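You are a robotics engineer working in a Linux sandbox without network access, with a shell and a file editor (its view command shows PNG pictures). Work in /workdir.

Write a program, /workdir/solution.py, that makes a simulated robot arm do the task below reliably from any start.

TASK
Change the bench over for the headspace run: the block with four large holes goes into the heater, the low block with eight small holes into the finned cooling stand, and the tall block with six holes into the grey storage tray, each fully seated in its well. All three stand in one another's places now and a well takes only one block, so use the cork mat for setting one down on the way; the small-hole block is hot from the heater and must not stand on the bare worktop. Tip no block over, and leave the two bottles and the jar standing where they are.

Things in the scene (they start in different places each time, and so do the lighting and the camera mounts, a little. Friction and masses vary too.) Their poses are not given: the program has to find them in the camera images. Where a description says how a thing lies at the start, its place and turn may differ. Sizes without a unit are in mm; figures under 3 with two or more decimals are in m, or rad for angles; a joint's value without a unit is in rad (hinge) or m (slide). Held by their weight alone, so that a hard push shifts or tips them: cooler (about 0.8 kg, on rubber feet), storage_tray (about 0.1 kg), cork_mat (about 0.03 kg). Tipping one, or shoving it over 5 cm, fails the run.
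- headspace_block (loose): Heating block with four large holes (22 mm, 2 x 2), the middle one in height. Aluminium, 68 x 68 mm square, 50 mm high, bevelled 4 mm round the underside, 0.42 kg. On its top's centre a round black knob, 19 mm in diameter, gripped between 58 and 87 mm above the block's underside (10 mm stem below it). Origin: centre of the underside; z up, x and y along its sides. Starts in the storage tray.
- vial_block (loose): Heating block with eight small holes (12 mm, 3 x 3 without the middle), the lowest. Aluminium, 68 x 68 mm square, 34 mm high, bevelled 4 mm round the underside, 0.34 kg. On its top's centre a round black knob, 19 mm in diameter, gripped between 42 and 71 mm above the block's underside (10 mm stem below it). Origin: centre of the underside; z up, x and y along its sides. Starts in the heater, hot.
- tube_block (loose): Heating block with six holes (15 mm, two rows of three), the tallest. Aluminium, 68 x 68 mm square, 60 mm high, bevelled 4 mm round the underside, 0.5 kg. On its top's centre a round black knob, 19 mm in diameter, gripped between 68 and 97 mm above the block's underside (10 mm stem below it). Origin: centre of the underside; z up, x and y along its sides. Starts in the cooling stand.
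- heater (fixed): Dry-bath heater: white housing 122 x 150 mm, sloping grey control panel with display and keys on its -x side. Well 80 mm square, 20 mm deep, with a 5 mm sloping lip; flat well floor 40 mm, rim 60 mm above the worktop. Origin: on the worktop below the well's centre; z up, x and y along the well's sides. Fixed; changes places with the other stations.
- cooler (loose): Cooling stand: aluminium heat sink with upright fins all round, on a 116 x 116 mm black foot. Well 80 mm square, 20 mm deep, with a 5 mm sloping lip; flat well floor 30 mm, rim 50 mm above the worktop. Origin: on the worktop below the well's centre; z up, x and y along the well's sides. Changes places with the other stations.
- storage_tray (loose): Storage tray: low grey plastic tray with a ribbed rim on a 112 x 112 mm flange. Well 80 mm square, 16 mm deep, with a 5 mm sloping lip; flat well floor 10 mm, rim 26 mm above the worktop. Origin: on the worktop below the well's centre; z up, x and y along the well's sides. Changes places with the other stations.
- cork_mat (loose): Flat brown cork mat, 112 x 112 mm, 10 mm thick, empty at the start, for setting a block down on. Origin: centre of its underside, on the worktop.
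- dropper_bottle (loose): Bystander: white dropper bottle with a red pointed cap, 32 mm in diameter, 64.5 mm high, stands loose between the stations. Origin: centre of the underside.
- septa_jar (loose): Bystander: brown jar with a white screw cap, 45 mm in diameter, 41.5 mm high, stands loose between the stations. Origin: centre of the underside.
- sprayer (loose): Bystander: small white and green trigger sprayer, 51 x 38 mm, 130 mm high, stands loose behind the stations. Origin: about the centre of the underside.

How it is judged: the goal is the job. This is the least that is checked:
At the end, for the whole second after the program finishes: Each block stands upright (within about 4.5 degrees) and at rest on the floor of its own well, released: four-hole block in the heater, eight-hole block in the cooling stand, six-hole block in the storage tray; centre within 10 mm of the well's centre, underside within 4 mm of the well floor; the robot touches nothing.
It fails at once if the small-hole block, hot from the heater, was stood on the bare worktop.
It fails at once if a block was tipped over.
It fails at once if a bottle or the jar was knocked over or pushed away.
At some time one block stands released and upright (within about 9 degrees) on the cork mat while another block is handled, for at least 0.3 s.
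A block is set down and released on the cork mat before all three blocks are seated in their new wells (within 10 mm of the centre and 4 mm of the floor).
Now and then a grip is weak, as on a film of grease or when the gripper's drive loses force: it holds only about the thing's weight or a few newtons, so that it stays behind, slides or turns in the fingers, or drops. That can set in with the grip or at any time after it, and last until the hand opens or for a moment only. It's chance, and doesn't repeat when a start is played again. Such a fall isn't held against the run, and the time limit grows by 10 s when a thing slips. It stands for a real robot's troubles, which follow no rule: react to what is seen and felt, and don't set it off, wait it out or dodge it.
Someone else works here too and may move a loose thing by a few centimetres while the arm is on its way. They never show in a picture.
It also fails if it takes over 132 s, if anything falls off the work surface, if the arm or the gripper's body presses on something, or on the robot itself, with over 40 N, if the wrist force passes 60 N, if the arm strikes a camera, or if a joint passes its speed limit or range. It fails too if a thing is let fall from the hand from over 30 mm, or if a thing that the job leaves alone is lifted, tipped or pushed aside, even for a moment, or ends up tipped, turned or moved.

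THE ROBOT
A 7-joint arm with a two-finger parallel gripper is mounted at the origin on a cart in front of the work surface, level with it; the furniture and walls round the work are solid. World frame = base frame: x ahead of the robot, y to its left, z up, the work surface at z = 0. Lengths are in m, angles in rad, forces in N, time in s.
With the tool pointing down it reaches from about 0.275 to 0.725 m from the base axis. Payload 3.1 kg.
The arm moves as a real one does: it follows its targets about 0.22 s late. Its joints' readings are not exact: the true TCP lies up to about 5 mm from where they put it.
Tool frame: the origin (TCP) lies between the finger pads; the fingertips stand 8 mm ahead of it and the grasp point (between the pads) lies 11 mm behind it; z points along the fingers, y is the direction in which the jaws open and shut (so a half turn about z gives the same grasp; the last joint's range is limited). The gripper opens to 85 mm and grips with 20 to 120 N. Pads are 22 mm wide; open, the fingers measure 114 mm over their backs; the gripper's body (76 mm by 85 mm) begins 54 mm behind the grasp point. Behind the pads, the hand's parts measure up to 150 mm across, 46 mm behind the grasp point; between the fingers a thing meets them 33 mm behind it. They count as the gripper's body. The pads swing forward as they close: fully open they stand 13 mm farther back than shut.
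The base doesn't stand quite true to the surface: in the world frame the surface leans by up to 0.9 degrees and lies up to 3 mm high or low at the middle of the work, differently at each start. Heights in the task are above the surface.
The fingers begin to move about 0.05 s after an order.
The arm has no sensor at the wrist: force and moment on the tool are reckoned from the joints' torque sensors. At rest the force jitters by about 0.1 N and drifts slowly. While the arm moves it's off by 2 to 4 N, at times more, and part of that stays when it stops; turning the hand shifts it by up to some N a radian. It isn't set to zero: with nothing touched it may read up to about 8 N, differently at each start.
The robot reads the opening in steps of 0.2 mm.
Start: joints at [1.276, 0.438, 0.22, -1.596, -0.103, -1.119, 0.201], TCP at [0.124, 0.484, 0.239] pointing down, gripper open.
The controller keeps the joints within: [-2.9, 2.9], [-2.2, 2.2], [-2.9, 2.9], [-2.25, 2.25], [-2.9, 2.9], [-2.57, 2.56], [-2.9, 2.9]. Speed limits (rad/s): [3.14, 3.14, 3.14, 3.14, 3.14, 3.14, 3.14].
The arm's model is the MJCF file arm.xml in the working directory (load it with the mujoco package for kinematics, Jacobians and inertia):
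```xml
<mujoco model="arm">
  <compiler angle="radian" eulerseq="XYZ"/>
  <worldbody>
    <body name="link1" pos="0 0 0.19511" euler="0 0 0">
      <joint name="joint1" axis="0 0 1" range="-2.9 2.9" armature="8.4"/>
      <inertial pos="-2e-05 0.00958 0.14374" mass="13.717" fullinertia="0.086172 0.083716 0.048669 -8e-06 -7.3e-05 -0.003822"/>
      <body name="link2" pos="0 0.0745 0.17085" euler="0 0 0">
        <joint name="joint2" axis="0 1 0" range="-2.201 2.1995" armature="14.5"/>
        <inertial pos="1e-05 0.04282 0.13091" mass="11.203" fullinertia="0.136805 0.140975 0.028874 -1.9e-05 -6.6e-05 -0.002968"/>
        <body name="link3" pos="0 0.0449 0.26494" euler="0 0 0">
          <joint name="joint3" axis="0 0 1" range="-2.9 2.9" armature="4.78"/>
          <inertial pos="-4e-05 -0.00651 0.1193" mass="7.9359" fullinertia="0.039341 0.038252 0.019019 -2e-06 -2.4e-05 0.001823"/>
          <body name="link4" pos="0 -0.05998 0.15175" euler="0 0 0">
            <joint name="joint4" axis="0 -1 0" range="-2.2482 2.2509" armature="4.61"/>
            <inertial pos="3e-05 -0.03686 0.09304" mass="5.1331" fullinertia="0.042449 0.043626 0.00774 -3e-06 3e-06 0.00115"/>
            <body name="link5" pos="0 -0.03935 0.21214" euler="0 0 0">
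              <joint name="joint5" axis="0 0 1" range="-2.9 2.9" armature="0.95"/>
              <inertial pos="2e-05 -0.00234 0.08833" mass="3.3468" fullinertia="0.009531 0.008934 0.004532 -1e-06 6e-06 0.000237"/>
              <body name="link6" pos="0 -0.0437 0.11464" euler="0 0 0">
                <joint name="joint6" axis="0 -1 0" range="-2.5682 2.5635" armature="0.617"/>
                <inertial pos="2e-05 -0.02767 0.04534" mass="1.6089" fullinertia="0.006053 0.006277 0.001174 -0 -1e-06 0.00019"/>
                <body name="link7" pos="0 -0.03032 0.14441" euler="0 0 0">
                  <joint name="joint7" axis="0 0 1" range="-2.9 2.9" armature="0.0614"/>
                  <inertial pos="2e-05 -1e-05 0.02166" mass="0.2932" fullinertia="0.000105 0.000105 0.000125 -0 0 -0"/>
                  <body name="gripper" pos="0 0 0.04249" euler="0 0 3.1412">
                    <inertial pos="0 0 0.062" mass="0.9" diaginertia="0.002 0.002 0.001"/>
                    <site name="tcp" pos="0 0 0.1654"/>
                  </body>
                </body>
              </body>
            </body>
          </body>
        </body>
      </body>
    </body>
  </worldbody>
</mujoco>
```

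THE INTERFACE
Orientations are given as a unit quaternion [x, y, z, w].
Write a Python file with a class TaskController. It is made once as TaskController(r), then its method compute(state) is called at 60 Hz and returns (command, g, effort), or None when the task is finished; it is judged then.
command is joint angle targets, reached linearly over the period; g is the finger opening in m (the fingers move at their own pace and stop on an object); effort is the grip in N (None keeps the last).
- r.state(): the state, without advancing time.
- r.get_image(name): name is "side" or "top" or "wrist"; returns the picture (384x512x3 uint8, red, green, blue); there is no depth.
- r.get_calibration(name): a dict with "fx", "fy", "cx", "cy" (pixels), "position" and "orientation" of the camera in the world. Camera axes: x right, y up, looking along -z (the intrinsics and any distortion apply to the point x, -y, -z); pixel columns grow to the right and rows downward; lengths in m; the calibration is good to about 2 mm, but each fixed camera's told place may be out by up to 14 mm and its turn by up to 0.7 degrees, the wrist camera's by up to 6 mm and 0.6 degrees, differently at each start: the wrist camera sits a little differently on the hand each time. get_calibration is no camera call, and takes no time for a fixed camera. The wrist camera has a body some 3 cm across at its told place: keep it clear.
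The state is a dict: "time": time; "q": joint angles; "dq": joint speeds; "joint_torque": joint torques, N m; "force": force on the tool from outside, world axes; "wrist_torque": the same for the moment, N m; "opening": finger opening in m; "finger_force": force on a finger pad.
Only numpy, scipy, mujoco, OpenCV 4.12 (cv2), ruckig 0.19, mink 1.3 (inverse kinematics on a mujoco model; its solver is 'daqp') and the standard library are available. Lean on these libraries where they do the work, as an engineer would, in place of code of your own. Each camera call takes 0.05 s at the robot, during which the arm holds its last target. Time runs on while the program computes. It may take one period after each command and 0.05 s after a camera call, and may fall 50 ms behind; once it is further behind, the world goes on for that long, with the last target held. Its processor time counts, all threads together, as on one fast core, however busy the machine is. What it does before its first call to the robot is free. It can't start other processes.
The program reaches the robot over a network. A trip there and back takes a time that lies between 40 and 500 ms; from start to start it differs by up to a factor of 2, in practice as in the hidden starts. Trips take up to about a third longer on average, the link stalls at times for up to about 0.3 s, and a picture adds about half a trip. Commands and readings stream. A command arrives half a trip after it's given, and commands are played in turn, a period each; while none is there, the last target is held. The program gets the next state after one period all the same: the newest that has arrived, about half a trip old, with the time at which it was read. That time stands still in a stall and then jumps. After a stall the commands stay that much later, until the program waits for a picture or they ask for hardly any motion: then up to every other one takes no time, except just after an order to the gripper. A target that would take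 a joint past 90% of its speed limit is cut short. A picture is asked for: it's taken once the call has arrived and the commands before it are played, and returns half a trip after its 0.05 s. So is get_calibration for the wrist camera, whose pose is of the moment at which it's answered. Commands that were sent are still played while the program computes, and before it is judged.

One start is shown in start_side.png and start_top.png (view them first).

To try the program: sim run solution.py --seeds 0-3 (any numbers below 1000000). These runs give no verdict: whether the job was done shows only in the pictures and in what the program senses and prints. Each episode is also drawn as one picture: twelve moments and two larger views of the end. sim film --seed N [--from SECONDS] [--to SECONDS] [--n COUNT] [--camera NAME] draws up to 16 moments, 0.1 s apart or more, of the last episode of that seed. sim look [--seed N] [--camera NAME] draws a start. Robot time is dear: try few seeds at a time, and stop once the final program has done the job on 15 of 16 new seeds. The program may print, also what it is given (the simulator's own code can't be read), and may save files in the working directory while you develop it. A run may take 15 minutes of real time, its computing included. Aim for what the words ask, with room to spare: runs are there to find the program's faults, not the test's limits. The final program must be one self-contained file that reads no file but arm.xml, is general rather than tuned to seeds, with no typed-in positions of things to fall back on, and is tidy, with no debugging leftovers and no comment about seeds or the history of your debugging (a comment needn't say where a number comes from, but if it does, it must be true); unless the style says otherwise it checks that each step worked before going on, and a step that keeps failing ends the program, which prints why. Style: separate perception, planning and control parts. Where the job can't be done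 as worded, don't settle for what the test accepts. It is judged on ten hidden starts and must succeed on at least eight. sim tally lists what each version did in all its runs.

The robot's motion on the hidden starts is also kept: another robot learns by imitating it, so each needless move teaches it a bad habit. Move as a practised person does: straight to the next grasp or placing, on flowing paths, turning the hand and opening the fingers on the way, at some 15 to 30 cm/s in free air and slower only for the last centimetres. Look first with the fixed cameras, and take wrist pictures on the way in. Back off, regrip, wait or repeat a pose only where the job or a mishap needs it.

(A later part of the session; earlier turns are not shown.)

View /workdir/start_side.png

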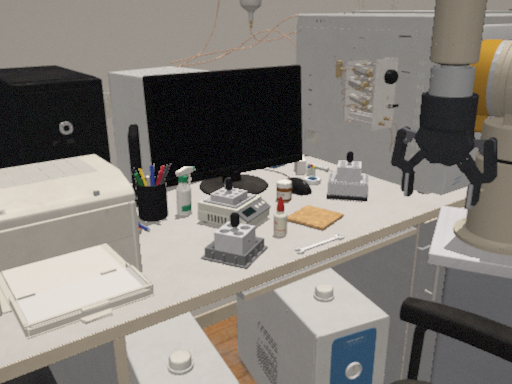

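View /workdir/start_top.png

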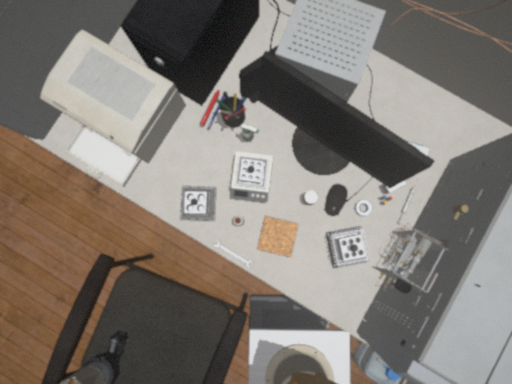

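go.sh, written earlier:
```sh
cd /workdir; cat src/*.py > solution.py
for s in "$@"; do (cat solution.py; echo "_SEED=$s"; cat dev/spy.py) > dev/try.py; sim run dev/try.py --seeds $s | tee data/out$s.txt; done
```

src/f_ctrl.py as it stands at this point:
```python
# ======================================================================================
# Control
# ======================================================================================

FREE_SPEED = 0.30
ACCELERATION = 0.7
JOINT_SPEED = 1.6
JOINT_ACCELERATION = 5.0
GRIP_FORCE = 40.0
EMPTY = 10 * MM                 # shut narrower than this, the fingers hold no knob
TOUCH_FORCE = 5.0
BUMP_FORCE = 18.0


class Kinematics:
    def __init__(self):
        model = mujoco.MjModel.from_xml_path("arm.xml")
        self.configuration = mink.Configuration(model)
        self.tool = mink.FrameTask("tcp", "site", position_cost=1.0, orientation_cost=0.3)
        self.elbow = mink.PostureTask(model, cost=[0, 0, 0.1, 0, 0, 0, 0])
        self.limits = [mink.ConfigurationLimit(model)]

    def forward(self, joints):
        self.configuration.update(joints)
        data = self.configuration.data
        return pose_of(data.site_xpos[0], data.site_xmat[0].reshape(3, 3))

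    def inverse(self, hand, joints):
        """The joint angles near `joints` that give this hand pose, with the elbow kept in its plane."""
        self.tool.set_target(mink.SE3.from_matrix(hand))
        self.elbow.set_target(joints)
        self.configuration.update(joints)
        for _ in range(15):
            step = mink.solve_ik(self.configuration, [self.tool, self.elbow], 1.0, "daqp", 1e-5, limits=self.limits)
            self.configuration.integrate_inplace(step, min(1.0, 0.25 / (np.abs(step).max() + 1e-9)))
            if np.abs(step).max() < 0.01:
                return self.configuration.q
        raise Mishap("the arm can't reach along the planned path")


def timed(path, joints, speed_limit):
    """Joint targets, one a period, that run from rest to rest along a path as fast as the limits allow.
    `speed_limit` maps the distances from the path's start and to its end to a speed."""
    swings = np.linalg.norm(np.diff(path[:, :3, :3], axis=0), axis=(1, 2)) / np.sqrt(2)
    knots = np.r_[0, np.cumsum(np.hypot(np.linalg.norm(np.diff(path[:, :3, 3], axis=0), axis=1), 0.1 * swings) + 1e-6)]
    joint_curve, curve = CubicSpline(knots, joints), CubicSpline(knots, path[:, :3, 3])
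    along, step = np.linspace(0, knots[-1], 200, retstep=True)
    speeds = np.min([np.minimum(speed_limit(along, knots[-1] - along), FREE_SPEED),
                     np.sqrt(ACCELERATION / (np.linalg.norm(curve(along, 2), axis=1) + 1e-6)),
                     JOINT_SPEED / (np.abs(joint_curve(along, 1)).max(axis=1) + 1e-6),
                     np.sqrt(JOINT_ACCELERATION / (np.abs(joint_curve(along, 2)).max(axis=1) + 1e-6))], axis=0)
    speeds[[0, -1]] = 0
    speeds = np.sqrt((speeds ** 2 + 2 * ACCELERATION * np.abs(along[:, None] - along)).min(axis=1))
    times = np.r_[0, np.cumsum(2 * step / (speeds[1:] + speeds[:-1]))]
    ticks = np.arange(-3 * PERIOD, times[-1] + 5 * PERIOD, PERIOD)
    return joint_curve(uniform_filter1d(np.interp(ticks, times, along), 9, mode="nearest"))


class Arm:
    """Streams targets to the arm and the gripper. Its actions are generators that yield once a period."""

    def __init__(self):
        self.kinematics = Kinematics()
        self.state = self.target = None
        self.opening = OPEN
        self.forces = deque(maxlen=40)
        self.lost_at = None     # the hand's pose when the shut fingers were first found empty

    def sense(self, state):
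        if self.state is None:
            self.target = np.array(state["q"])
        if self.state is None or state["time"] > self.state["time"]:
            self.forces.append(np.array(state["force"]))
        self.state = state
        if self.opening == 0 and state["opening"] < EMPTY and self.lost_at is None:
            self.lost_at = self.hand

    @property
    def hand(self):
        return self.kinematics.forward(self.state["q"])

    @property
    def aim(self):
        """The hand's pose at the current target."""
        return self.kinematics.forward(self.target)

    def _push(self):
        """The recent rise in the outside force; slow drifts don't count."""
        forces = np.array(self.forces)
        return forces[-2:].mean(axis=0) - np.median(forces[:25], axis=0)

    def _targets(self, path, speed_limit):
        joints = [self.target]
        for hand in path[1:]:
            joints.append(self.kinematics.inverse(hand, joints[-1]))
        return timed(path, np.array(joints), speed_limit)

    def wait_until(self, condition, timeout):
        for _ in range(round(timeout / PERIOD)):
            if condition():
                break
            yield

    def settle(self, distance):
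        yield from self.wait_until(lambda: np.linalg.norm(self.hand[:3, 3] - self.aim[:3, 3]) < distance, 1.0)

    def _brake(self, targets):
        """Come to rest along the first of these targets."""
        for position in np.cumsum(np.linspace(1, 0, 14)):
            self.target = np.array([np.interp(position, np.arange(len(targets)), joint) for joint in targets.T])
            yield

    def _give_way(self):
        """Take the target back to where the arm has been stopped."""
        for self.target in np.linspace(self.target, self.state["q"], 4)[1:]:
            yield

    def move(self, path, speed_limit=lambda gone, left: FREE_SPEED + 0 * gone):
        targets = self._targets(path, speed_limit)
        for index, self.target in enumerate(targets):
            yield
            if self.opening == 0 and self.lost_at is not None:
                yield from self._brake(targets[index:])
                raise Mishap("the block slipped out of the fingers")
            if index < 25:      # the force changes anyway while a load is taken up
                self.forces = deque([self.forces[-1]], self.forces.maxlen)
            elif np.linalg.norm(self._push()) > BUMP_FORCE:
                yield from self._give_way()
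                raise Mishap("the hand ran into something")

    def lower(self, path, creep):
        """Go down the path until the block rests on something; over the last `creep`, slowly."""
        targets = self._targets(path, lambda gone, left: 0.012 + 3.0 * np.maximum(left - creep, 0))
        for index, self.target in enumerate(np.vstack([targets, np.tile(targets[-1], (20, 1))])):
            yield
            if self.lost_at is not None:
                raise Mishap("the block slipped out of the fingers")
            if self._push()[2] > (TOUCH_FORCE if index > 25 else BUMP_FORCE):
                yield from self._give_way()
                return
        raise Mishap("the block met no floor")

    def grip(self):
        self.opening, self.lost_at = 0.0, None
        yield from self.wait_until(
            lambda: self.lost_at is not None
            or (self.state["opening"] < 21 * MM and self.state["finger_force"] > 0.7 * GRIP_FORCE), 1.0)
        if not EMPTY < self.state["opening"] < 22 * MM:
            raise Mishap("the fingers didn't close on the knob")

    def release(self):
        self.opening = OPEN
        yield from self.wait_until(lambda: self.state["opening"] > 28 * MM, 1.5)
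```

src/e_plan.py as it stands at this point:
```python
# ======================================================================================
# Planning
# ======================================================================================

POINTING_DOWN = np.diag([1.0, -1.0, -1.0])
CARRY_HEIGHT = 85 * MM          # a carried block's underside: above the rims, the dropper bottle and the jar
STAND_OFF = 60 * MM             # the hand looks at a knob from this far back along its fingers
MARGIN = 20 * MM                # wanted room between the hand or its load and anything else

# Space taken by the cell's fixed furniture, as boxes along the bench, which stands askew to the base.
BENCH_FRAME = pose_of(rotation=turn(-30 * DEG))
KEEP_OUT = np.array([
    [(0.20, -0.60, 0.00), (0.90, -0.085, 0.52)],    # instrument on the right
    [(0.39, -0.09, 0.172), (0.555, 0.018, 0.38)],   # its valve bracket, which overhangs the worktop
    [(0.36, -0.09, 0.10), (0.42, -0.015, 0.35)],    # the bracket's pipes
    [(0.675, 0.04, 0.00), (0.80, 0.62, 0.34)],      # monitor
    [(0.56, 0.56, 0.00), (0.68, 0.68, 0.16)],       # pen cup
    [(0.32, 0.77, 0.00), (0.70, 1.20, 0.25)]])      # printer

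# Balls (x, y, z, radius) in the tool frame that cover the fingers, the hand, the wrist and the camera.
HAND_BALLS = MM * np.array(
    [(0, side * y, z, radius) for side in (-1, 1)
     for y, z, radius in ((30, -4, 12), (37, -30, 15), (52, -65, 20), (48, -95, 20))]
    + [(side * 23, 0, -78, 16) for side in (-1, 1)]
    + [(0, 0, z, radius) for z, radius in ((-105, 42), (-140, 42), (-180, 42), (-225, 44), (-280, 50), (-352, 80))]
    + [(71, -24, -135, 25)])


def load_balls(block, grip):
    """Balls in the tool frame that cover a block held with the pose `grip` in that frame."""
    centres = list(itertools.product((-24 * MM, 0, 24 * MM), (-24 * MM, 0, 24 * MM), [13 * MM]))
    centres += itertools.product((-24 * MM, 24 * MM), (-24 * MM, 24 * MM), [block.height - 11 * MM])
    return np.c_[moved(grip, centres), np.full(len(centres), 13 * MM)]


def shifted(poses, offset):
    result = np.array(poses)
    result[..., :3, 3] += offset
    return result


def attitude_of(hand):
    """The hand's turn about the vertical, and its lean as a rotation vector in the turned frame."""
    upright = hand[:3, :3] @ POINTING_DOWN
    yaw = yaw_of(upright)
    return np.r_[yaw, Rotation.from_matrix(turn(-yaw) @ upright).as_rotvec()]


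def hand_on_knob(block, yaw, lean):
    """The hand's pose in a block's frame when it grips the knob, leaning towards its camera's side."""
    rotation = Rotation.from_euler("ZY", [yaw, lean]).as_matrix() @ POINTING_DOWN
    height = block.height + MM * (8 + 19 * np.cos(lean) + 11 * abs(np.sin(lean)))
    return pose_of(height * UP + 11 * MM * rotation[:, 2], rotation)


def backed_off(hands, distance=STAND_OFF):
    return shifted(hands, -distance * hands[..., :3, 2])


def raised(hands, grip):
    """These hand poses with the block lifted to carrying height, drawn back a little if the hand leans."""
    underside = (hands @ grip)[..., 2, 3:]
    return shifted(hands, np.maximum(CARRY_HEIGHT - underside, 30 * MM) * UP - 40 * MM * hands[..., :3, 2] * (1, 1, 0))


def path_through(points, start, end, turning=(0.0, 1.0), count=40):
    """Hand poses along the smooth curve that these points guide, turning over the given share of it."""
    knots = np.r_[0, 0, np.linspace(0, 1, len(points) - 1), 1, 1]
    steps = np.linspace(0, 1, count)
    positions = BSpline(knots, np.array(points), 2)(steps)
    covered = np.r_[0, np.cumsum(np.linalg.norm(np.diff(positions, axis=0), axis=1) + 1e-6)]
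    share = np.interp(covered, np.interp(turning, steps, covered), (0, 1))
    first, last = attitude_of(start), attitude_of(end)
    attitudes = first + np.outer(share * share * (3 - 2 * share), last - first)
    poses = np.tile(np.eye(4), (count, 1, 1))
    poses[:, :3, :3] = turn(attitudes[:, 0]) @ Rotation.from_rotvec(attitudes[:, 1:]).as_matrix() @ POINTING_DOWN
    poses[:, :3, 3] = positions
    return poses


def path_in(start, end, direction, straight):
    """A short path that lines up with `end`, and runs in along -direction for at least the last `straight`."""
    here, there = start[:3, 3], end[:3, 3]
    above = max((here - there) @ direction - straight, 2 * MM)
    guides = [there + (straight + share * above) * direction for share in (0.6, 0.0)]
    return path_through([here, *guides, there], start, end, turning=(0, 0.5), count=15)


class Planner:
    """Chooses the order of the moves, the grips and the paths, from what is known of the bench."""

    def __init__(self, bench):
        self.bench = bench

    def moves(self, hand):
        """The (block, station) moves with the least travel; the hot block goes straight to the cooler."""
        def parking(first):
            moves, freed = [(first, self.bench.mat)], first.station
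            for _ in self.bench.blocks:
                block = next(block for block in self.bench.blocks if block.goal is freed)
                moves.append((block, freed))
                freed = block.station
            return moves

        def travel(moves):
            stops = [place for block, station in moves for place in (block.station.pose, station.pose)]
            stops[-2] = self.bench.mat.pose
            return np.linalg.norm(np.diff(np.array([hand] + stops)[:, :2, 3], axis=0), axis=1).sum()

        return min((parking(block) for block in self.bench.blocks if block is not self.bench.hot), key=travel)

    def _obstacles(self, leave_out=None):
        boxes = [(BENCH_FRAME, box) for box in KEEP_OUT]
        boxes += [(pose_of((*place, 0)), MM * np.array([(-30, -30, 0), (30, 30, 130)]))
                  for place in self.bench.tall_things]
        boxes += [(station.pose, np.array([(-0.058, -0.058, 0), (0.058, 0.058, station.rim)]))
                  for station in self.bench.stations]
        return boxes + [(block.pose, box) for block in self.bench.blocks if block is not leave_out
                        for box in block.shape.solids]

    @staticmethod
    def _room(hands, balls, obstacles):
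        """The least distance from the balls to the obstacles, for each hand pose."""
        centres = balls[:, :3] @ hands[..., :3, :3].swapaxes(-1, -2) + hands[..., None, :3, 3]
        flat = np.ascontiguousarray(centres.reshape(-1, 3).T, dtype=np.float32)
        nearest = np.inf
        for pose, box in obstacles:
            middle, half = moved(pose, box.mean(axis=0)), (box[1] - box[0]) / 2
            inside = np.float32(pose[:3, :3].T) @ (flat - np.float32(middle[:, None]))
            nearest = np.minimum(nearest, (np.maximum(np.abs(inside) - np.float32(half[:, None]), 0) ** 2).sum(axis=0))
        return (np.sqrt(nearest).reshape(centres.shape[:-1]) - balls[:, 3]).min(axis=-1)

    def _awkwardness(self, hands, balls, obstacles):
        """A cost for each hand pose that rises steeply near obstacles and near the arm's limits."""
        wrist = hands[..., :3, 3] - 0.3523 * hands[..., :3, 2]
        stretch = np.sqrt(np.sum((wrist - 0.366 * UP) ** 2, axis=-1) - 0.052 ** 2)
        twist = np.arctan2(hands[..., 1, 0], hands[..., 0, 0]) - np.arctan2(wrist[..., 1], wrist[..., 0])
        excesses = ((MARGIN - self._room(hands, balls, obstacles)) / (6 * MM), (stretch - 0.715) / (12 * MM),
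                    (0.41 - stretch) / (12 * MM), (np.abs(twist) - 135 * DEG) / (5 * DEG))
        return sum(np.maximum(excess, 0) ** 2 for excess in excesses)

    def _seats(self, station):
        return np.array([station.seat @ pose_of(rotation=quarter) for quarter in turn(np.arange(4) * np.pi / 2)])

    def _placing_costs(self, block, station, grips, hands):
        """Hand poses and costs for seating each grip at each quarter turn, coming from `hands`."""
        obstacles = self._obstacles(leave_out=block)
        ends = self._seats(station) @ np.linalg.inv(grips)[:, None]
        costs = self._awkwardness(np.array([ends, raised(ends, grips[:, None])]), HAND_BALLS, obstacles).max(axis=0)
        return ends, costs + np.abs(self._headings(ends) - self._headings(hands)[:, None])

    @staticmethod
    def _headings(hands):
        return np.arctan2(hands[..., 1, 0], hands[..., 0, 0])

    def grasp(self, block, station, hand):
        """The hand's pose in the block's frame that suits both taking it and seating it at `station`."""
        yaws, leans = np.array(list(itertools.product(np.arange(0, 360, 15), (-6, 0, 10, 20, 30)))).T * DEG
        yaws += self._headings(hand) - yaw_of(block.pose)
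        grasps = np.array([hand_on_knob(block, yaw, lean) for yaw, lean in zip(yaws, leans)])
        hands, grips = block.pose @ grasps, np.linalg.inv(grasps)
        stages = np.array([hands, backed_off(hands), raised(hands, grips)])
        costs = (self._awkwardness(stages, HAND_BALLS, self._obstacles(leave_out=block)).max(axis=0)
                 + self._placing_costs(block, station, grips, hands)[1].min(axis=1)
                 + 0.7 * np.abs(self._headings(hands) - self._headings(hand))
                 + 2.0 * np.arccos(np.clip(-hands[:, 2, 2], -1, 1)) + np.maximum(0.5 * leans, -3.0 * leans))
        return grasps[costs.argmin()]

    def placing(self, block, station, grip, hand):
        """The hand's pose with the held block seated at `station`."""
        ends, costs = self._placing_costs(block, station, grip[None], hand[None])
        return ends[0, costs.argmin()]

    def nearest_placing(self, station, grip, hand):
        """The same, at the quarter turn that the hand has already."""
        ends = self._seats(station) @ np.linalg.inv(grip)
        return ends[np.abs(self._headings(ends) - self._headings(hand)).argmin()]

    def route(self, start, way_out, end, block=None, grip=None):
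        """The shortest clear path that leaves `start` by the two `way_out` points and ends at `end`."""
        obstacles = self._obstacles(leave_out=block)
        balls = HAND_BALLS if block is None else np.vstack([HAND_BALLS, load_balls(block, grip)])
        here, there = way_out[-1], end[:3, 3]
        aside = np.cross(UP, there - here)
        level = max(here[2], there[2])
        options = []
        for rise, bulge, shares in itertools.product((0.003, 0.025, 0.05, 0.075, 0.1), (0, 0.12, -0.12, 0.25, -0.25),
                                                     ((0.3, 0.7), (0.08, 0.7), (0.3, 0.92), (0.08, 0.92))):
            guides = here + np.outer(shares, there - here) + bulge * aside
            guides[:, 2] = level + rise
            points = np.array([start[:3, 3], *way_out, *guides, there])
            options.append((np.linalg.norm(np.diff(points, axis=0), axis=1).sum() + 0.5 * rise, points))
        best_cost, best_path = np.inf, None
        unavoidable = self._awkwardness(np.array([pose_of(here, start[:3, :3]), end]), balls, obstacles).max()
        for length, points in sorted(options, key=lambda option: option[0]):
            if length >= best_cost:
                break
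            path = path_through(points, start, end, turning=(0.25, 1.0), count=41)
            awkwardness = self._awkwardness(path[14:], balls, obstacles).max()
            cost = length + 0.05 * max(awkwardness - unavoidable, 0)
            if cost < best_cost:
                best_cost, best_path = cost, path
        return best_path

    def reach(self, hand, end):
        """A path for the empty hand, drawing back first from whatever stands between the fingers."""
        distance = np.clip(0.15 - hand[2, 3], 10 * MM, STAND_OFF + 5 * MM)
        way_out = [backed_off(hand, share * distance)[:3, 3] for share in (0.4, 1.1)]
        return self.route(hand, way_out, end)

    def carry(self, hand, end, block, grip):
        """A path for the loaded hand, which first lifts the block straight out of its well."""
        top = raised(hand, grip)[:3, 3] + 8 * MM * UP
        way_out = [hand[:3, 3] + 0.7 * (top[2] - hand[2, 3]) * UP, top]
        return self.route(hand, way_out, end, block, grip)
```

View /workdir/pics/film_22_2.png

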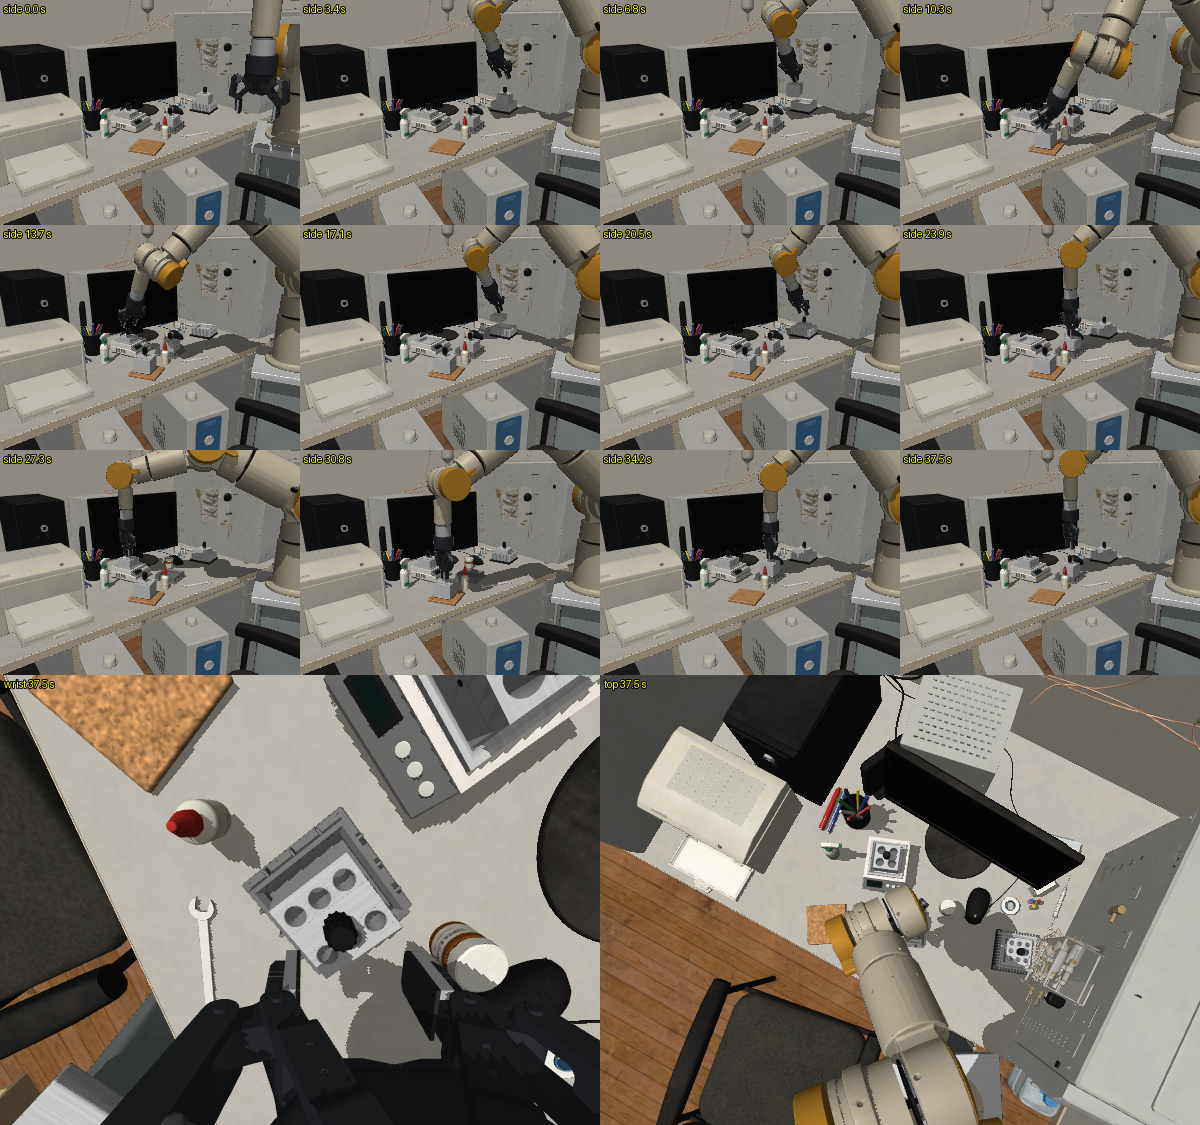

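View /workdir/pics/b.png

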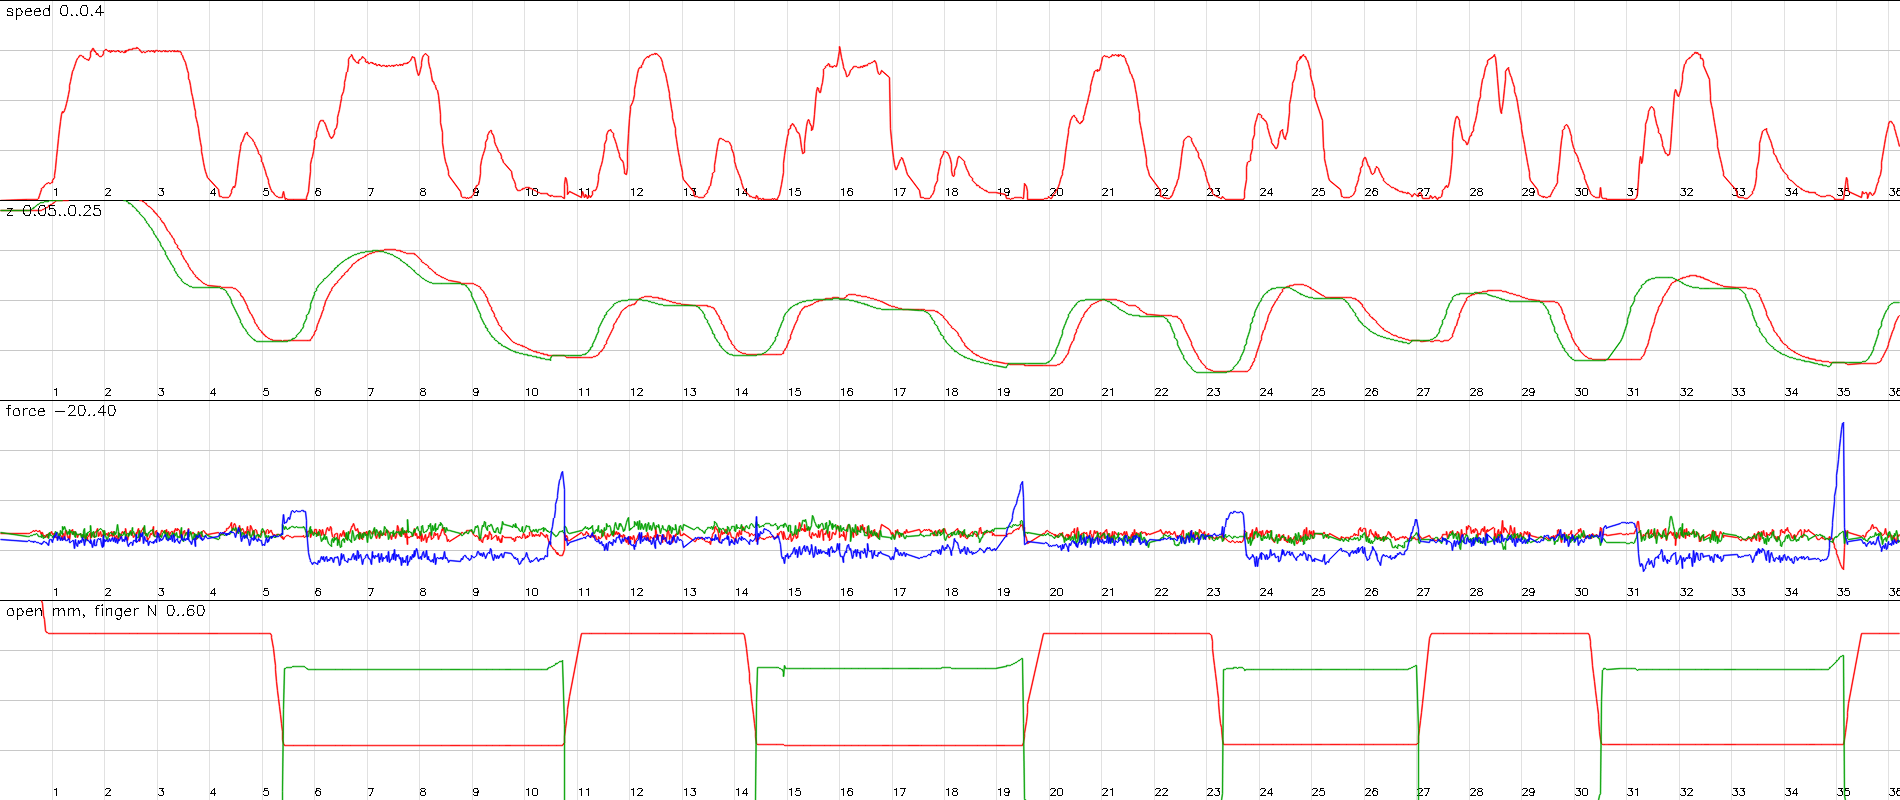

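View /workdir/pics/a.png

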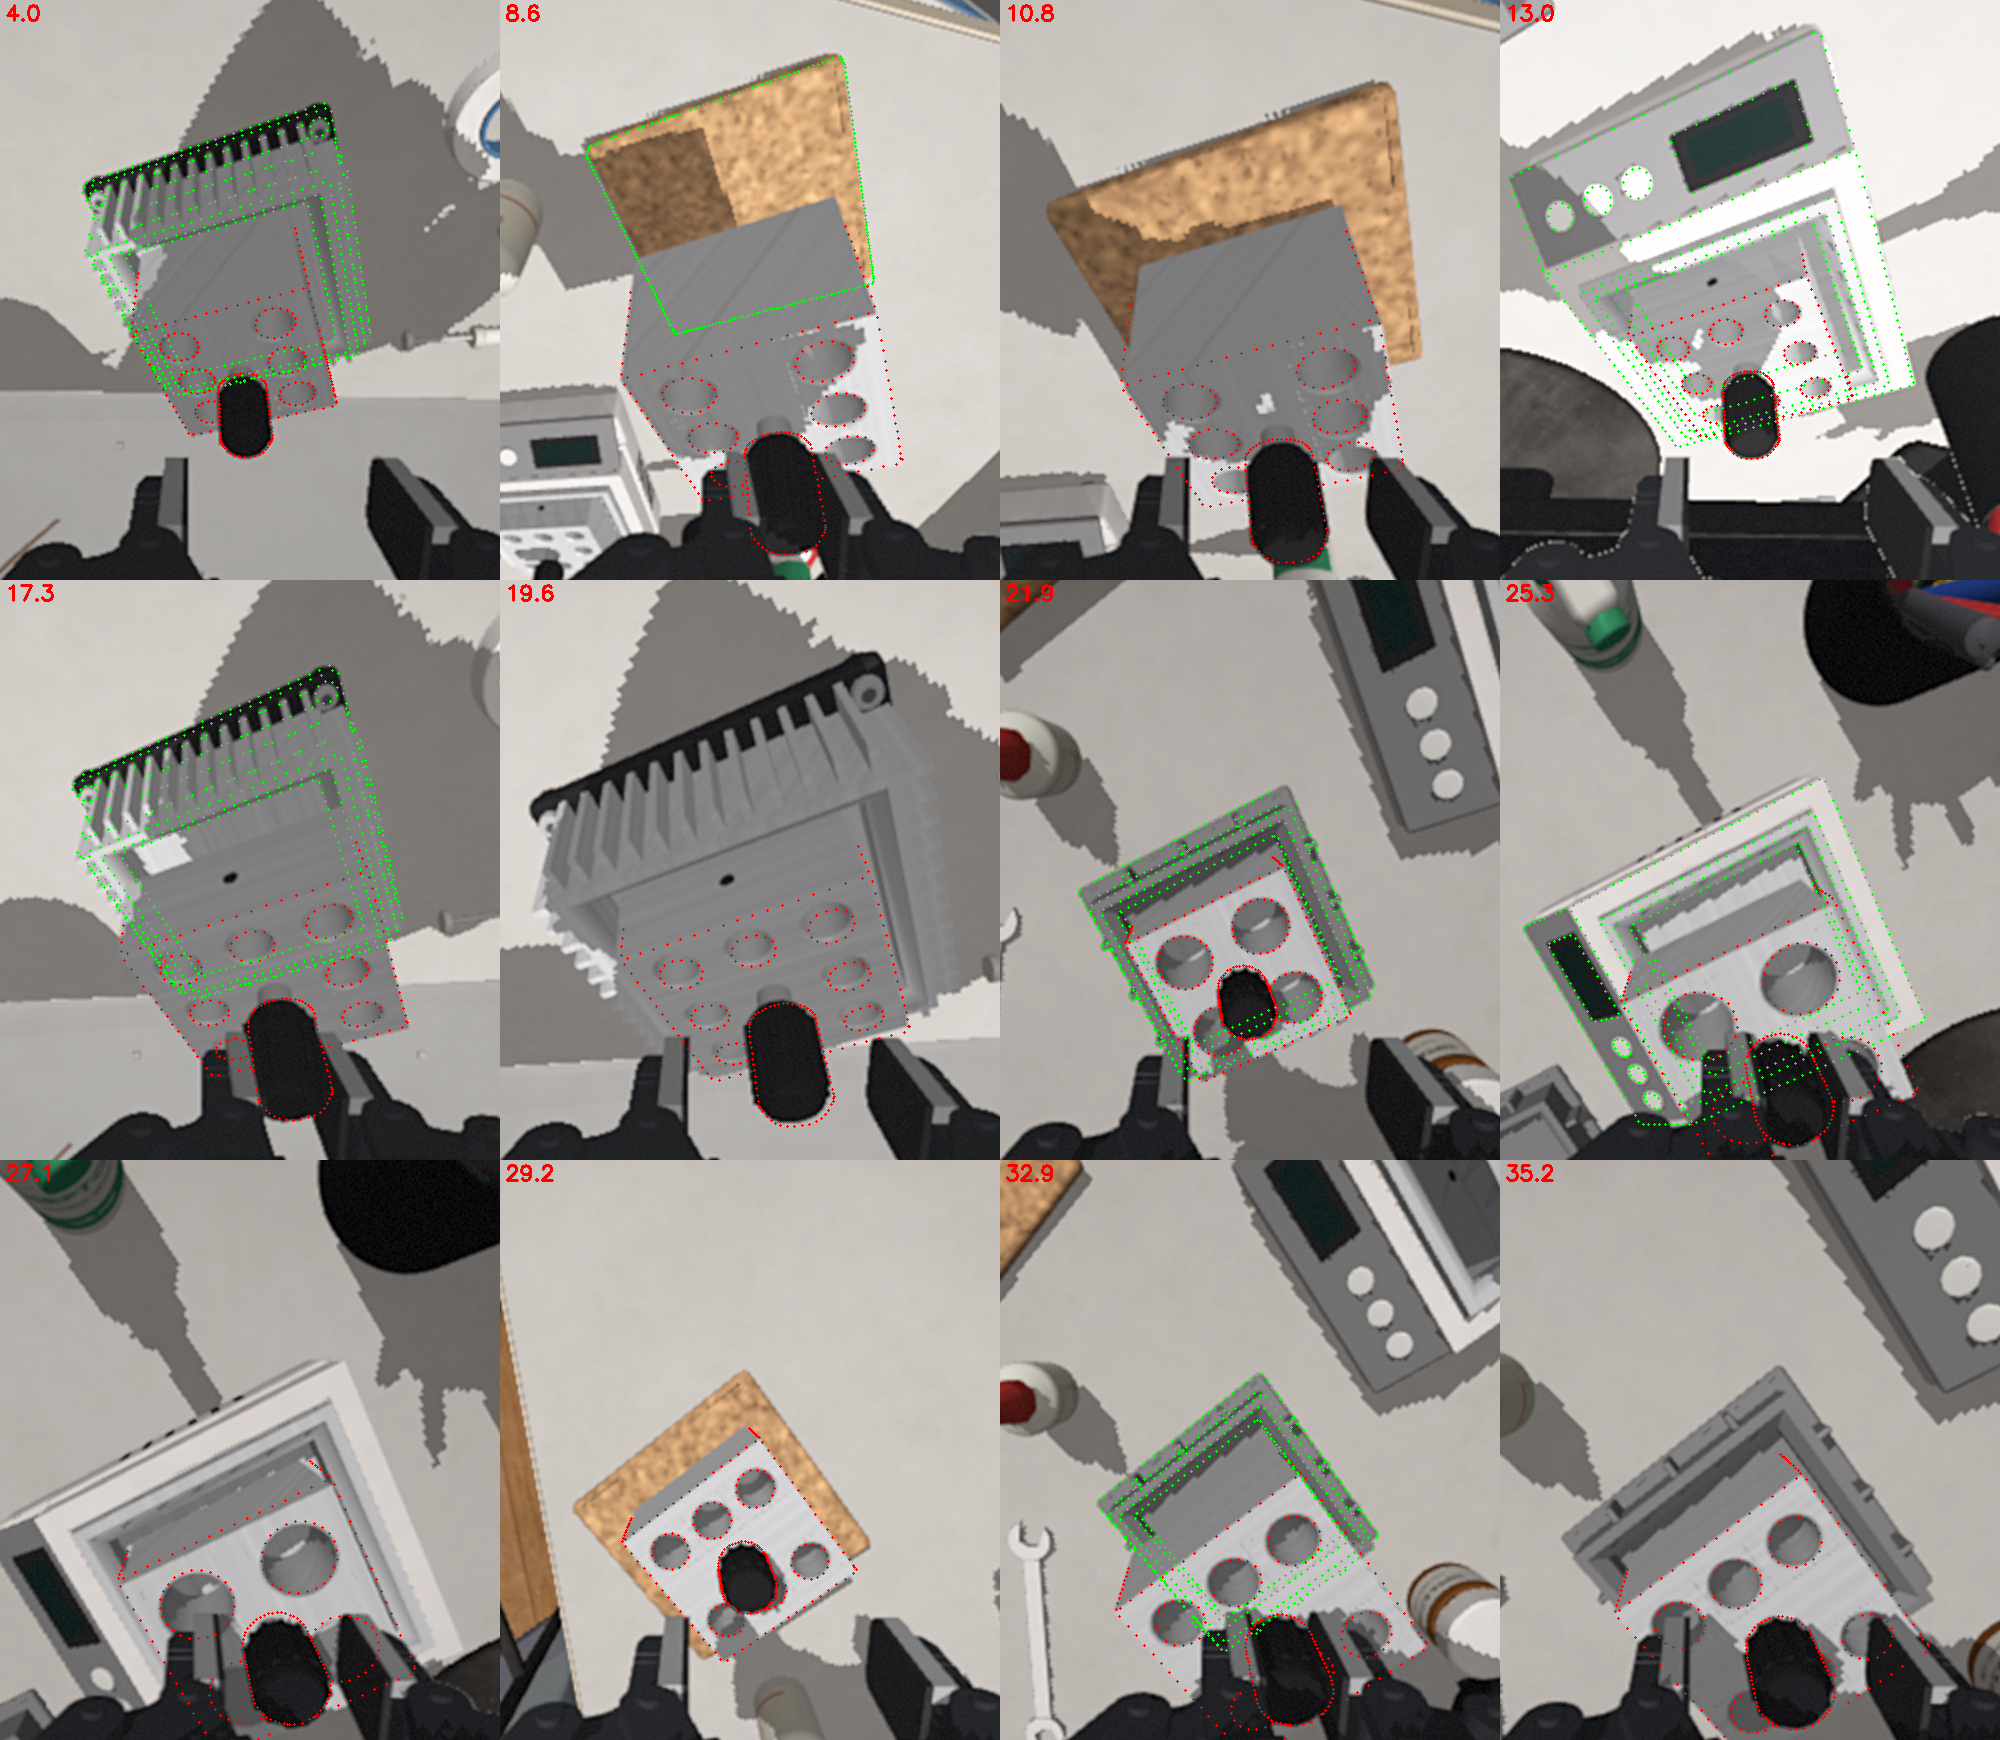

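```bash
cd /workdir; cat > dev/ed.py <<'E'
def ed(f,*pairs):
    s=open('src/'+f).read()
    for a,b in zip(pairs[::2],pairs[1::2]):
        assert a in s,(f,a)
        s=s.replace(a,b)
    open('src/'+f,'w').write(s)
E
python - <<'E'
exec(open('dev/ed.py').read())
ed('f_ctrl.py','0.012 + 3.0 * np.maximum','0.007 + 3.5 * np.maximum',
"""np.tile(targets[-1], (20, 1))])):
            yield
""","""np.tile(targets[-1], (20, 1))])):
            yield
            yield from self.wait_until(lambda: self.stale < 3, 1.0)
""",
"""                yield from self._give_way()
                return
""","""                self._give_way()
                return
""","yield from self._give_way()","self._give_way()",
"""        for self.target in np.linspace(self.target, self.state["q"], 4)[1:]:
            yield
""","""        self.target = np.array(self.state["q"])
""",
"""        if self.state is None or state["time"] > self.state["time"]:
            self.forces""","""        self.stale = 0 if self.state is None or state["time"] > self.state["time"] else self.stale + 1
        if not self.stale:
            self.forces""",
"        self.lost_at = None     #","        self.stale = 0          # periods since the last fresh reading\n        self.lost_at = None     #")
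ed('e_plan.py','''    @staticmethod
    def _headings(hands):
        return np.arctan2(hands[..., 1, 0], hands[..., 0, 0])

''','','self._headings(','heading_of(',
'''def attitude_of(hand):
    """The hand's turn about the vertical, and its lean as a rotation vector in the turned frame."""
    upright = hand[:3, :3] @ POINTING_DOWN
    yaw = yaw_of(upright)
    return np.r_[yaw, Rotation.from_matrix(turn(-yaw) @ upright).as_rotvec()]
''','''def heading_of(hands):
    """The hand's turn about the vertical, wrapping round only where the last joint can't go."""
    heading = np.arctan2(hands[..., 1, 0] + hands[..., 0, 1], hands[..., 0, 0] - hands[..., 1, 1])
    return wrap(heading - 20 * DEG) + 20 * DEG


def attitude_of(hand):
    """The hand's heading, and its lean as a rotation vector in the turned frame."""
    heading = heading_of(hand)
    return np.r_[heading, Rotation.from_matrix(turn(-heading) @ hand[:3, :3] @ POINTING_DOWN).as_rotvec()]
''',"twist = np.arctan2(hands[..., 1, 0], hands[..., 0, 0]) -","twist = heading_of(hands) -")
E
bash dev/go.sh 0 1 5 11
```

```text
seed 0: ran (36.39 s, 0.65 s of it while the program computed)
  peaks (forces smoothed over 0.04 s; joint_speed as a share of its limit): {'wrist_N': 25.11, 'joint_speed': 0.45}
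  printed:
    0.0 route att [75.7 -6. ] zmax 253 room 36
       mount [-2.4  2.7 -0.6] 0.76
    3.0 standing_block six-hole block -> [579.  415.4  38.1] y4.9 t0.5 d[-13.5   1.6   8.1] s0.13/0.59 n6
    3.0 station_round six-hole block -> [577.7 415.6   7.1] y5.1 t0.8 d[-1.4  0.2 -1. ] s0.52/0.52 n3
    4.4 route att [66.1 -6. ] zmax 174 room 22
    7.2 block_at_hand six-hole block -> [423.6 -26.8  87.4] y-5.8 t0.2 d[0. 0. 0.] s0.44/0.44 n1
    7.2 station cork mat -> [427.3 -26.9  -3.8] y-5.5 t0.0 d[  4.2  -1.5 -11.8] s0.73/0.73 n6
    8.9 touch dz 7.5 dxy [0.6 0.1]
    9.0 block_at_hand six-hole block -> [428.  -26.8  13.7] y-5.1 t0.1 d[0. 0. 0.] s0.45/0.45 n1
    9.0 route att [66.6 -0. ] zmax 161 room 33
       mount [-2.4  2.7 -0.4] 0.75
    11.4 standing_block eight-hole block -> [650.4 212.9  45.5] y-9.5 t0.5 d[ 2.   2.9 -2.6] s0.16/0.48 n6
    11.4 station_round eight-hole block -> [649.9 213.    5.5] y-11.3 t0.5 d[ 1.5  3.1 -2.6] s0.59/0.59 n3
    12.8 route att [83.9 -0.7] zmax 147 room 24
    14.7 block_at_hand eight-hole block -> [578.8 412.5  86.6] y5.0 t1.0 d[0. 0. 0.] s0.46/0.46 n1
    14.7 station cooling stand -> [578.1 415.2   6. ] y5.3 t0.7 d[ 0.4 -0.4 -1.1] s0.52/0.52 n6
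    16.5 touch dz 1.8 dxy [0.4 0.2]
    16.7 block_at_hand eight-hole block -> [578.8 415.1  37.8] y5.6 t0.7 d[0. 0. 0.] s0.47/0.47 n1
    16.7 route att [84. -0.] zmax 159 room 35
       mount [-2.4  2.7 -0.6] 0.75
    19.1 standing_block four-hole block -> [405.  138.9  16.1] y-12.6 t0.4 d[ 2.2 -1.1 -2. ] s0.60/0.60 n6
    19.1 station_round four-hole block -> [405.8 138.6   4.7] y-11.5 t0.5 d[ 3.  -1.3 -3.4] s0.53/0.53 n3
    20.6 route att [84.8 -0.4] zmax 163 room 19
    22.9 block_at_hand four-hole block -> [646.8 209.7  84.4] y-11.9 t0.6 d[0. 0. 0.] s0.49/0.49 n1
    22.9 station heater -> [649.6 212.9   5.1] y-11.3 t0.4 d[-0.3 -0.1 -0.4] s0.62/0.62 n6
    24.9 touch dz 2.0 dxy [0.6 0.2]
    25.2 block_at_hand four-hole block -> [650.2 213.   47.1] y-11.3 t0.5 d[0. 0. 0.] s0.48/0.48 n1
    25.2 route att [85. -0.] zmax 157 room 16
    27.8 standing_block six-hole block -> [425.7 -27.2  13.3] y-5.6 t0.4 d[-2.3 -0.4 -0.3] s0.60/0.60 n6
    29.5 route att [78.6 -0.3] zmax 173 room 54
    31.5 block_at_hand six-hole block -> [404.  136.   83.3] y-11.4 t0.7 d[-1.4  0.1 -3.8] s0.52/0.55 n5
    31.5 station storage tray -> [404.1 139.1   4.4] y-12.7 t0.7 d[-1.7  0.5 -0.3] s0.53/0.53 n6
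    33.8 touch dz 0.1 dxy [0.3 0.3]
    34.1 block_at_hand six-hole block -> [404.5 139.4  14.5] y-12.6 t0.7 d[0. 0. 0.] s0.57/0.57 n1
    Done: all three blocks are seated in their new wells.
seed 0 drawn, picture: /workdir/pics/film_23_0.png
1 run
seed 1: ran (36.84 s, 0.53 s of it while the program computed)
  peaks (forces smoothed over 0.04 s; joint_speed as a share of its limit): {'wrist_N': 10.52, 'joint_speed': 0.36}
  printed:
    0.0 route att [75.7 -0. ] zmax 253 room 36
       mount [-1.5 -3.5 -0.1] 0.79
    3.4 standing_block four-hole block -> [613.1 145.6  12.1] y0.1 t0.6 d[  7.1 -14.    2.1] s0.18/0.62 n6
    3.4 station_round four-hole block -> [613.8 146.3   1.8] y0.8 t0.6 d[ 0.7  0.7 -0.3] s0.55/0.55 n3
    4.9 route att [67.5 -0. ] zmax 163 room 61
    7.0 block_at_hand four-hole block -> [415.1  74.5  86.7] y-8.4 t0.1 d[0. 0. 0.] s0.56/0.56 n1
    7.0 station cork mat -> [411.   70.7  -1.9] y-8.5 t0.0 d[-1.6 -3.1 -4. ] s0.75/0.75 n6
    8.8 touch dz 6.5 dxy [0.5 0.1]
    9.0 block_at_hand four-hole block -> [411.5  70.8  14.5] y-8.4 t0.1 d[0. 0. 0.] s0.47/0.47 n1
    9.0 route att [67.4 30. ] zmax 167 room 34
       mount [-1.5 -3.5 -0.4] 0.78
    11.1 standing_block six-hole block -> [ 449.8 -213.    33.7] y-3.5 t0.8 d[ 1.5 -2.5  1.6] s0.60/0.63 n6
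    11.1 station_round six-hole block -> [ 450.5 -214.8    3.4] y-2.3 t0.4 d[ 2.3 -4.4  1.3] s0.44/0.44 n3
    12.6 route att [159.9  29.5] zmax 177 room 23
    15.2 block_at_hand six-hole block -> [594.6 151.3  86. ] y91.1 t0.5 d[0. 0. 0.] s0.44/0.44 n1
    15.2 station storage tray -> [613.2 145.3   0.8] y0.1 t0.6 d[-0.6 -1.  -1. ] s0.49/0.50 n6
    17.5 touch dz 0.2 dxy [ 0.5 -0.1]
    17.7 block_at_hand six-hole block -> [614.  145.1  11. ] y89.7 t0.5 d[0. 0. 0.] s0.48/0.48 n1
    17.7 route att [158.7  30. ] zmax 151 room 28
       mount [-1.5 -3.5 -0.2] 0.73
    19.7 standing_block eight-hole block -> [575.7 345.6  41.1] y10.1 t0.7 d[ 0.9  1.5 -1. ] s0.68/0.68 n6
    19.7 station_round eight-hole block -> [573.8 343.6   1.5] y10.0 t0.4 d[-0.9 -0.6 -0.6] s0.67/0.67 n3
    21.1 route att [56.2 30.2] zmax 151 room 29
    24.4 block_at_hand eight-hole block -> [ 463.7 -195.3   86.4] y-92.7 t0.3 d[0. 0. 0.] s0.40/0.40 n1
    24.4 station cooling stand -> [ 450.3 -215.6    1.8] y-2.2 t0.1 d[-0.2 -0.8 -1.6] s0.51/0.51 n6
    26.4 touch dz 1.9 dxy [ 0.2 -0.3]
    26.6 block_at_hand eight-hole block -> [ 450.5 -216.1   33.7] y-91.8 t0.1 d[0. 0. 0.] s0.47/0.47 n1
    26.6 route att [56.7 -0.1] zmax 150 room 35
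    28.8 standing_block four-hole block -> [410.2  71.2  14.2] y-8.5 t0.8 d[-1.3  0.4 -0.3] s0.56/0.56 n6
    30.2 route att [75.   0.1] zmax 163 room 23
    32.6 block_at_hand four-hole block -> [570.5 342.9  84.3] y10.0 t0.6 d[0. 0. 0.] s0.50/0.50 n1
    32.6 station heater -> [574.2 344.6   1.9] y10.2 t0.4 d[0.4 1.  0.4] s0.66/0.66 n6
    34.4 touch dz 0.9 dxy [0.3 0.3]
    34.6 block_at_hand four-hole block -> [574.5 344.6  42.8] y10.3 t0.5 d[0. 0. 0.] s0.47/0.47 n1
    Done: all three blocks are seated in their new wells.
seed 1 drawn, picture: /workdir/pics/film_24_1.png
1 run
seed 5: ran (36.44 s, 0.74 s of it while the program computed)
  peaks (forces smoothed over 0.04 s; joint_speed as a share of its limit): {'wrist_N': 8.89, 'joint_speed': 0.35}
  printed:
    0.0 route att [75.7 30. ] zmax 248 room 36
       mount [4.7 2.3 2.9] 0.75
    3.0 standing_block four-hole block -> [496.8 238.5  12.4] y-7.3 t0.4 d[-1.8  2.9  2.4] s0.61/0.62 n6
    3.0 station_round four-hole block -> [496.4 240.4   2.3] y-6.6 t0.6 d[-0.3  1.8 -0. ] s0.52/0.53 n3
    4.5 route att [68.2 30. ] zmax 189 room 19
    7.5 block_at_hand four-hole block -> [ 442.1 -174.3   81.2] y-14.6 t0.6 d[-0.9  0.8 -6. ] s0.18/0.55 n5
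    7.5 station cork mat -> [ 439.1 -203.7   -7.7] y-14.0 t0.1 d[  5.2  -8.4 -10.1] s0.40/0.78 n6
    9.7 touch dz 4.1 dxy [ 0.3 -0.5]
    10.0 block_at_hand four-hole block -> [ 439.4 -204.3    6.3] y-13.5 t0.1 d[0. 0. 0.] s0.54/0.54 n1
    10.0 route att [68.5 -0. ] zmax 171 room 36
       mount [4.8 2.4 3. ] 0.73
    12.4 standing_block six-hole block -> [636.9 126.4  31. ] y-12.7 t0.4 d[ 1.8  0.7 -1.4] s0.60/0.61 n6
    12.4 station_round six-hole block -> [635.6 129.9  -0.2] y-11.1 t0.9 d[ 0.5  4.2 -2.6] s0.28/0.50 n3
    13.9 route att [73.2 -0.7] zmax 173 room 39
    15.8 block_at_hand six-hole block -> [498.5 237.6  86. ] y-6.5 t0.6 d[0. 0. 0.] s0.56/0.56 n1
    15.8 station storage tray -> [494.5 240.4   3.3] y-6.8 t0.8 d[-1.9  0.1  1. ] s0.57/0.57 n6
    18.1 touch dz -0.9 dxy [0.3 0.4]
    18.4 block_at_hand six-hole block -> [494.9 240.7  12.4] y-6.9 t0.9 d[0. 0. 0.] s0.51/0.51 n1
    18.4 route att [72.9 -0. ] zmax 159 room 36
       mount [4.8 2.3 3. ] 0.72
    20.3 standing_block eight-hole block -> [461.8  33.6  39.6] y-6.4 t0.4 d[-0.2 -1.3 -2.7] s0.66/0.66 n6
    20.3 station_round eight-hole block -> [463.8  33.   -1.4] y-5.6 t0.7 d[ 1.7 -1.9 -3.7] s0.62/0.62 n3
    21.8 route att [67.2 -0.8] zmax 147 room 31
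    23.7 block_at_hand eight-hole block -> [633.4 126.7  86.1] y-11.2 t1.1 d[0. 0. 0.] s0.55/0.55 n1
    23.7 station cooling stand -> [635.9 130.   -0.5] y-10.9 t0.8 d[ 0.3  0.1 -0.3] s0.49/0.49 n6
    25.5 touch dz 2.0 dxy [0.2 0.8]
    25.8 block_at_hand eight-hole block -> [636.1 130.3  31.5] y-10.8 t0.8 d[0. 0. 0.] s0.55/0.55 n1
    25.8 route att [67.3 30.1] zmax 157 room 36
    28.3 standing_block four-hole block -> [ 439.7 -204.1    6.3] y-13.5 t0.2 d[ 0.2  0.2 -0. ] s0.66/0.66 n6
    29.7 route att [75.1 29.3] zmax 167 room 26
    31.8 block_at_hand four-hole block -> [468.3  48.6  86.1] y-5.4 t0.8 d[0. 0. 0.] s0.54/0.54 n1
    31.8 station heater -> [465.4  32.7  -0.8] y-5.4 t1.1 d[ 1.6 -0.3  0.6] s0.58/0.58 n6
    33.9 touch dz 0.5 dxy [ 0.2 -0.2]
    34.1 block_at_hand four-hole block -> [464.9  32.3  39.8] y-5.4 t1.2 d[0. 0. 0.] s0.56/0.56 n1
    Done: all three blocks are seated in their new wells.
seed 5 drawn, picture: /workdir/pics/film_25_5.png
1 run
seed 11: ran (35.56 s, 0.68 s of it while the program computed)
  peaks (forces smoothed over 0.04 s; joint_speed as a share of its limit): {'wrist_N': 14.44, 'joint_speed': 0.45}
  printed:
    0.0 route att [75.6 -0. ] zmax 249 room 36
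       mount [-4.1  2.3  1.8] 0.78
    3.1 standing_block six-hole block -> [613.1 317.   28.2] y-9.6 t1.0 d[16.8  4.3 -1.8] s0.12/0.61 n6
    3.1 station_round six-hole block -> [612.1 318.1  -3.7] y-8.7 t0.1 d[-1.   1.1 -1.9] s0.48/0.49 n3
    4.6 route att [89.8 -0. ] zmax 173 room 27
    7.0 block_at_hand six-hole block -> [453.2  26.9  86.5] y3.5 t0.1 d[0. 0. 0.] s0.51/0.51 n1
    7.0 station cork mat -> [450.   21.9  -8.9] y3.7 t0.2 d[-1.2 -2.7 -7.1] s0.70/0.78 n6
    8.8 touch dz 7.3 dxy [0.2 0.3]
    9.0 block_at_hand six-hole block -> [450.2  22.2   8.4] y4.2 t0.2 d[0. 0. 0.] s0.49/0.49 n1
    9.0 route att [75. 20.] zmax 159 room 36
       mount [-4.1  2.3  1.9] 0.75
    10.8 standing_block eight-hole block -> [ 407.9 -178.    37.8] y-12.1 t0.5 d[-1.3 -2.6 -0.3] s0.62/0.62 n6
    10.8 station_round eight-hole block -> [ 409.2 -178.7   -2.1] y-11.0 t1.3 d[-0.  -3.3 -0.3] s0.66/0.66 n3
    12.3 route att [167.2  20.1] zmax 197 room 32
    15.5 block_at_hand eight-hole block -> [596.8 319.   86.7] y81.2 t0.1 d[0. 0. 0.] s0.55/0.55 n1
    15.5 station cooling stand -> [612.4 319.9  -4.2] y-8.7 t0.2 d[ 0.3  1.8 -0.5] s0.50/0.50 n6
    17.5 touch dz 1.3 dxy [0.8 0.3]
    17.7 block_at_hand eight-hole block -> [613.3 320.1  27.1] y81.7 t0.2 d[0. 0. 0.] s0.51/0.51 n1
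    17.7 route att [77.2 20. ] zmax 151 room 36
       mount [-4.   2.3  1.9] 0.72
    19.8 standing_block four-hole block -> [613.7 153.4   8.6] y-1.3 t0.7 d[-0.3  0.3  0.5] s0.64/0.64 n6
    19.8 station_round four-hole block -> [612.6 152.   -1.9] y-0.2 t0.6 d[-1.3 -1.  -0.1] s0.53/0.53 n3
    21.2 route att [66.2 20.1] zmax 188 room 20
    24.0 block_at_hand four-hole block -> [ 415.1 -163.7   87.2] y-10.9 t1.5 d[0. 0. 0.] s0.54/0.54 n1
    24.0 station heater -> [ 409.3 -178.1   -2.4] y-11.0 t1.1 d[ 0.2  0.6 -0.3] s0.59/0.59 n6
    25.8 touch dz 1.6 dxy [0.2 0.1]
    26.0 block_at_hand four-hole block -> [ 408.8 -178.    39.2] y-10.4 t1.1 d[0. 0. 0.] s0.50/0.50 n1
    26.0 route att [66.2 -0.2] zmax 154 room 21
    27.7 standing_block six-hole block -> [450.4  23.    8.4] y3.9 t0.8 d[0.2 0.8 0.1] s0.62/0.62 n6
    29.1 route att [61.9  0.1] zmax 173 room 61
    31.1 block_at_hand six-hole block -> [609.1 151.6  85.5] y0.2 t0.4 d[0. 0. 0.] s0.54/0.54 n1
    31.1 station storage tray -> [613.1 152.5  -1.7] y-0.1 t0.2 d[0.5 0.5 0.2] s0.57/0.57 n6
    33.2 touch dz 1.0 dxy [0.3 0.2]
    33.4 block_at_hand six-hole block -> [613.5 152.7   9.3] y-0.2 t0.2 d[0. 0. 0.] s0.52/0.52 n1
    Done: all three blocks are seated in their new wells.
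seed 11 drawn, picture: /workdir/pics/film_26_11.png
1 run
```

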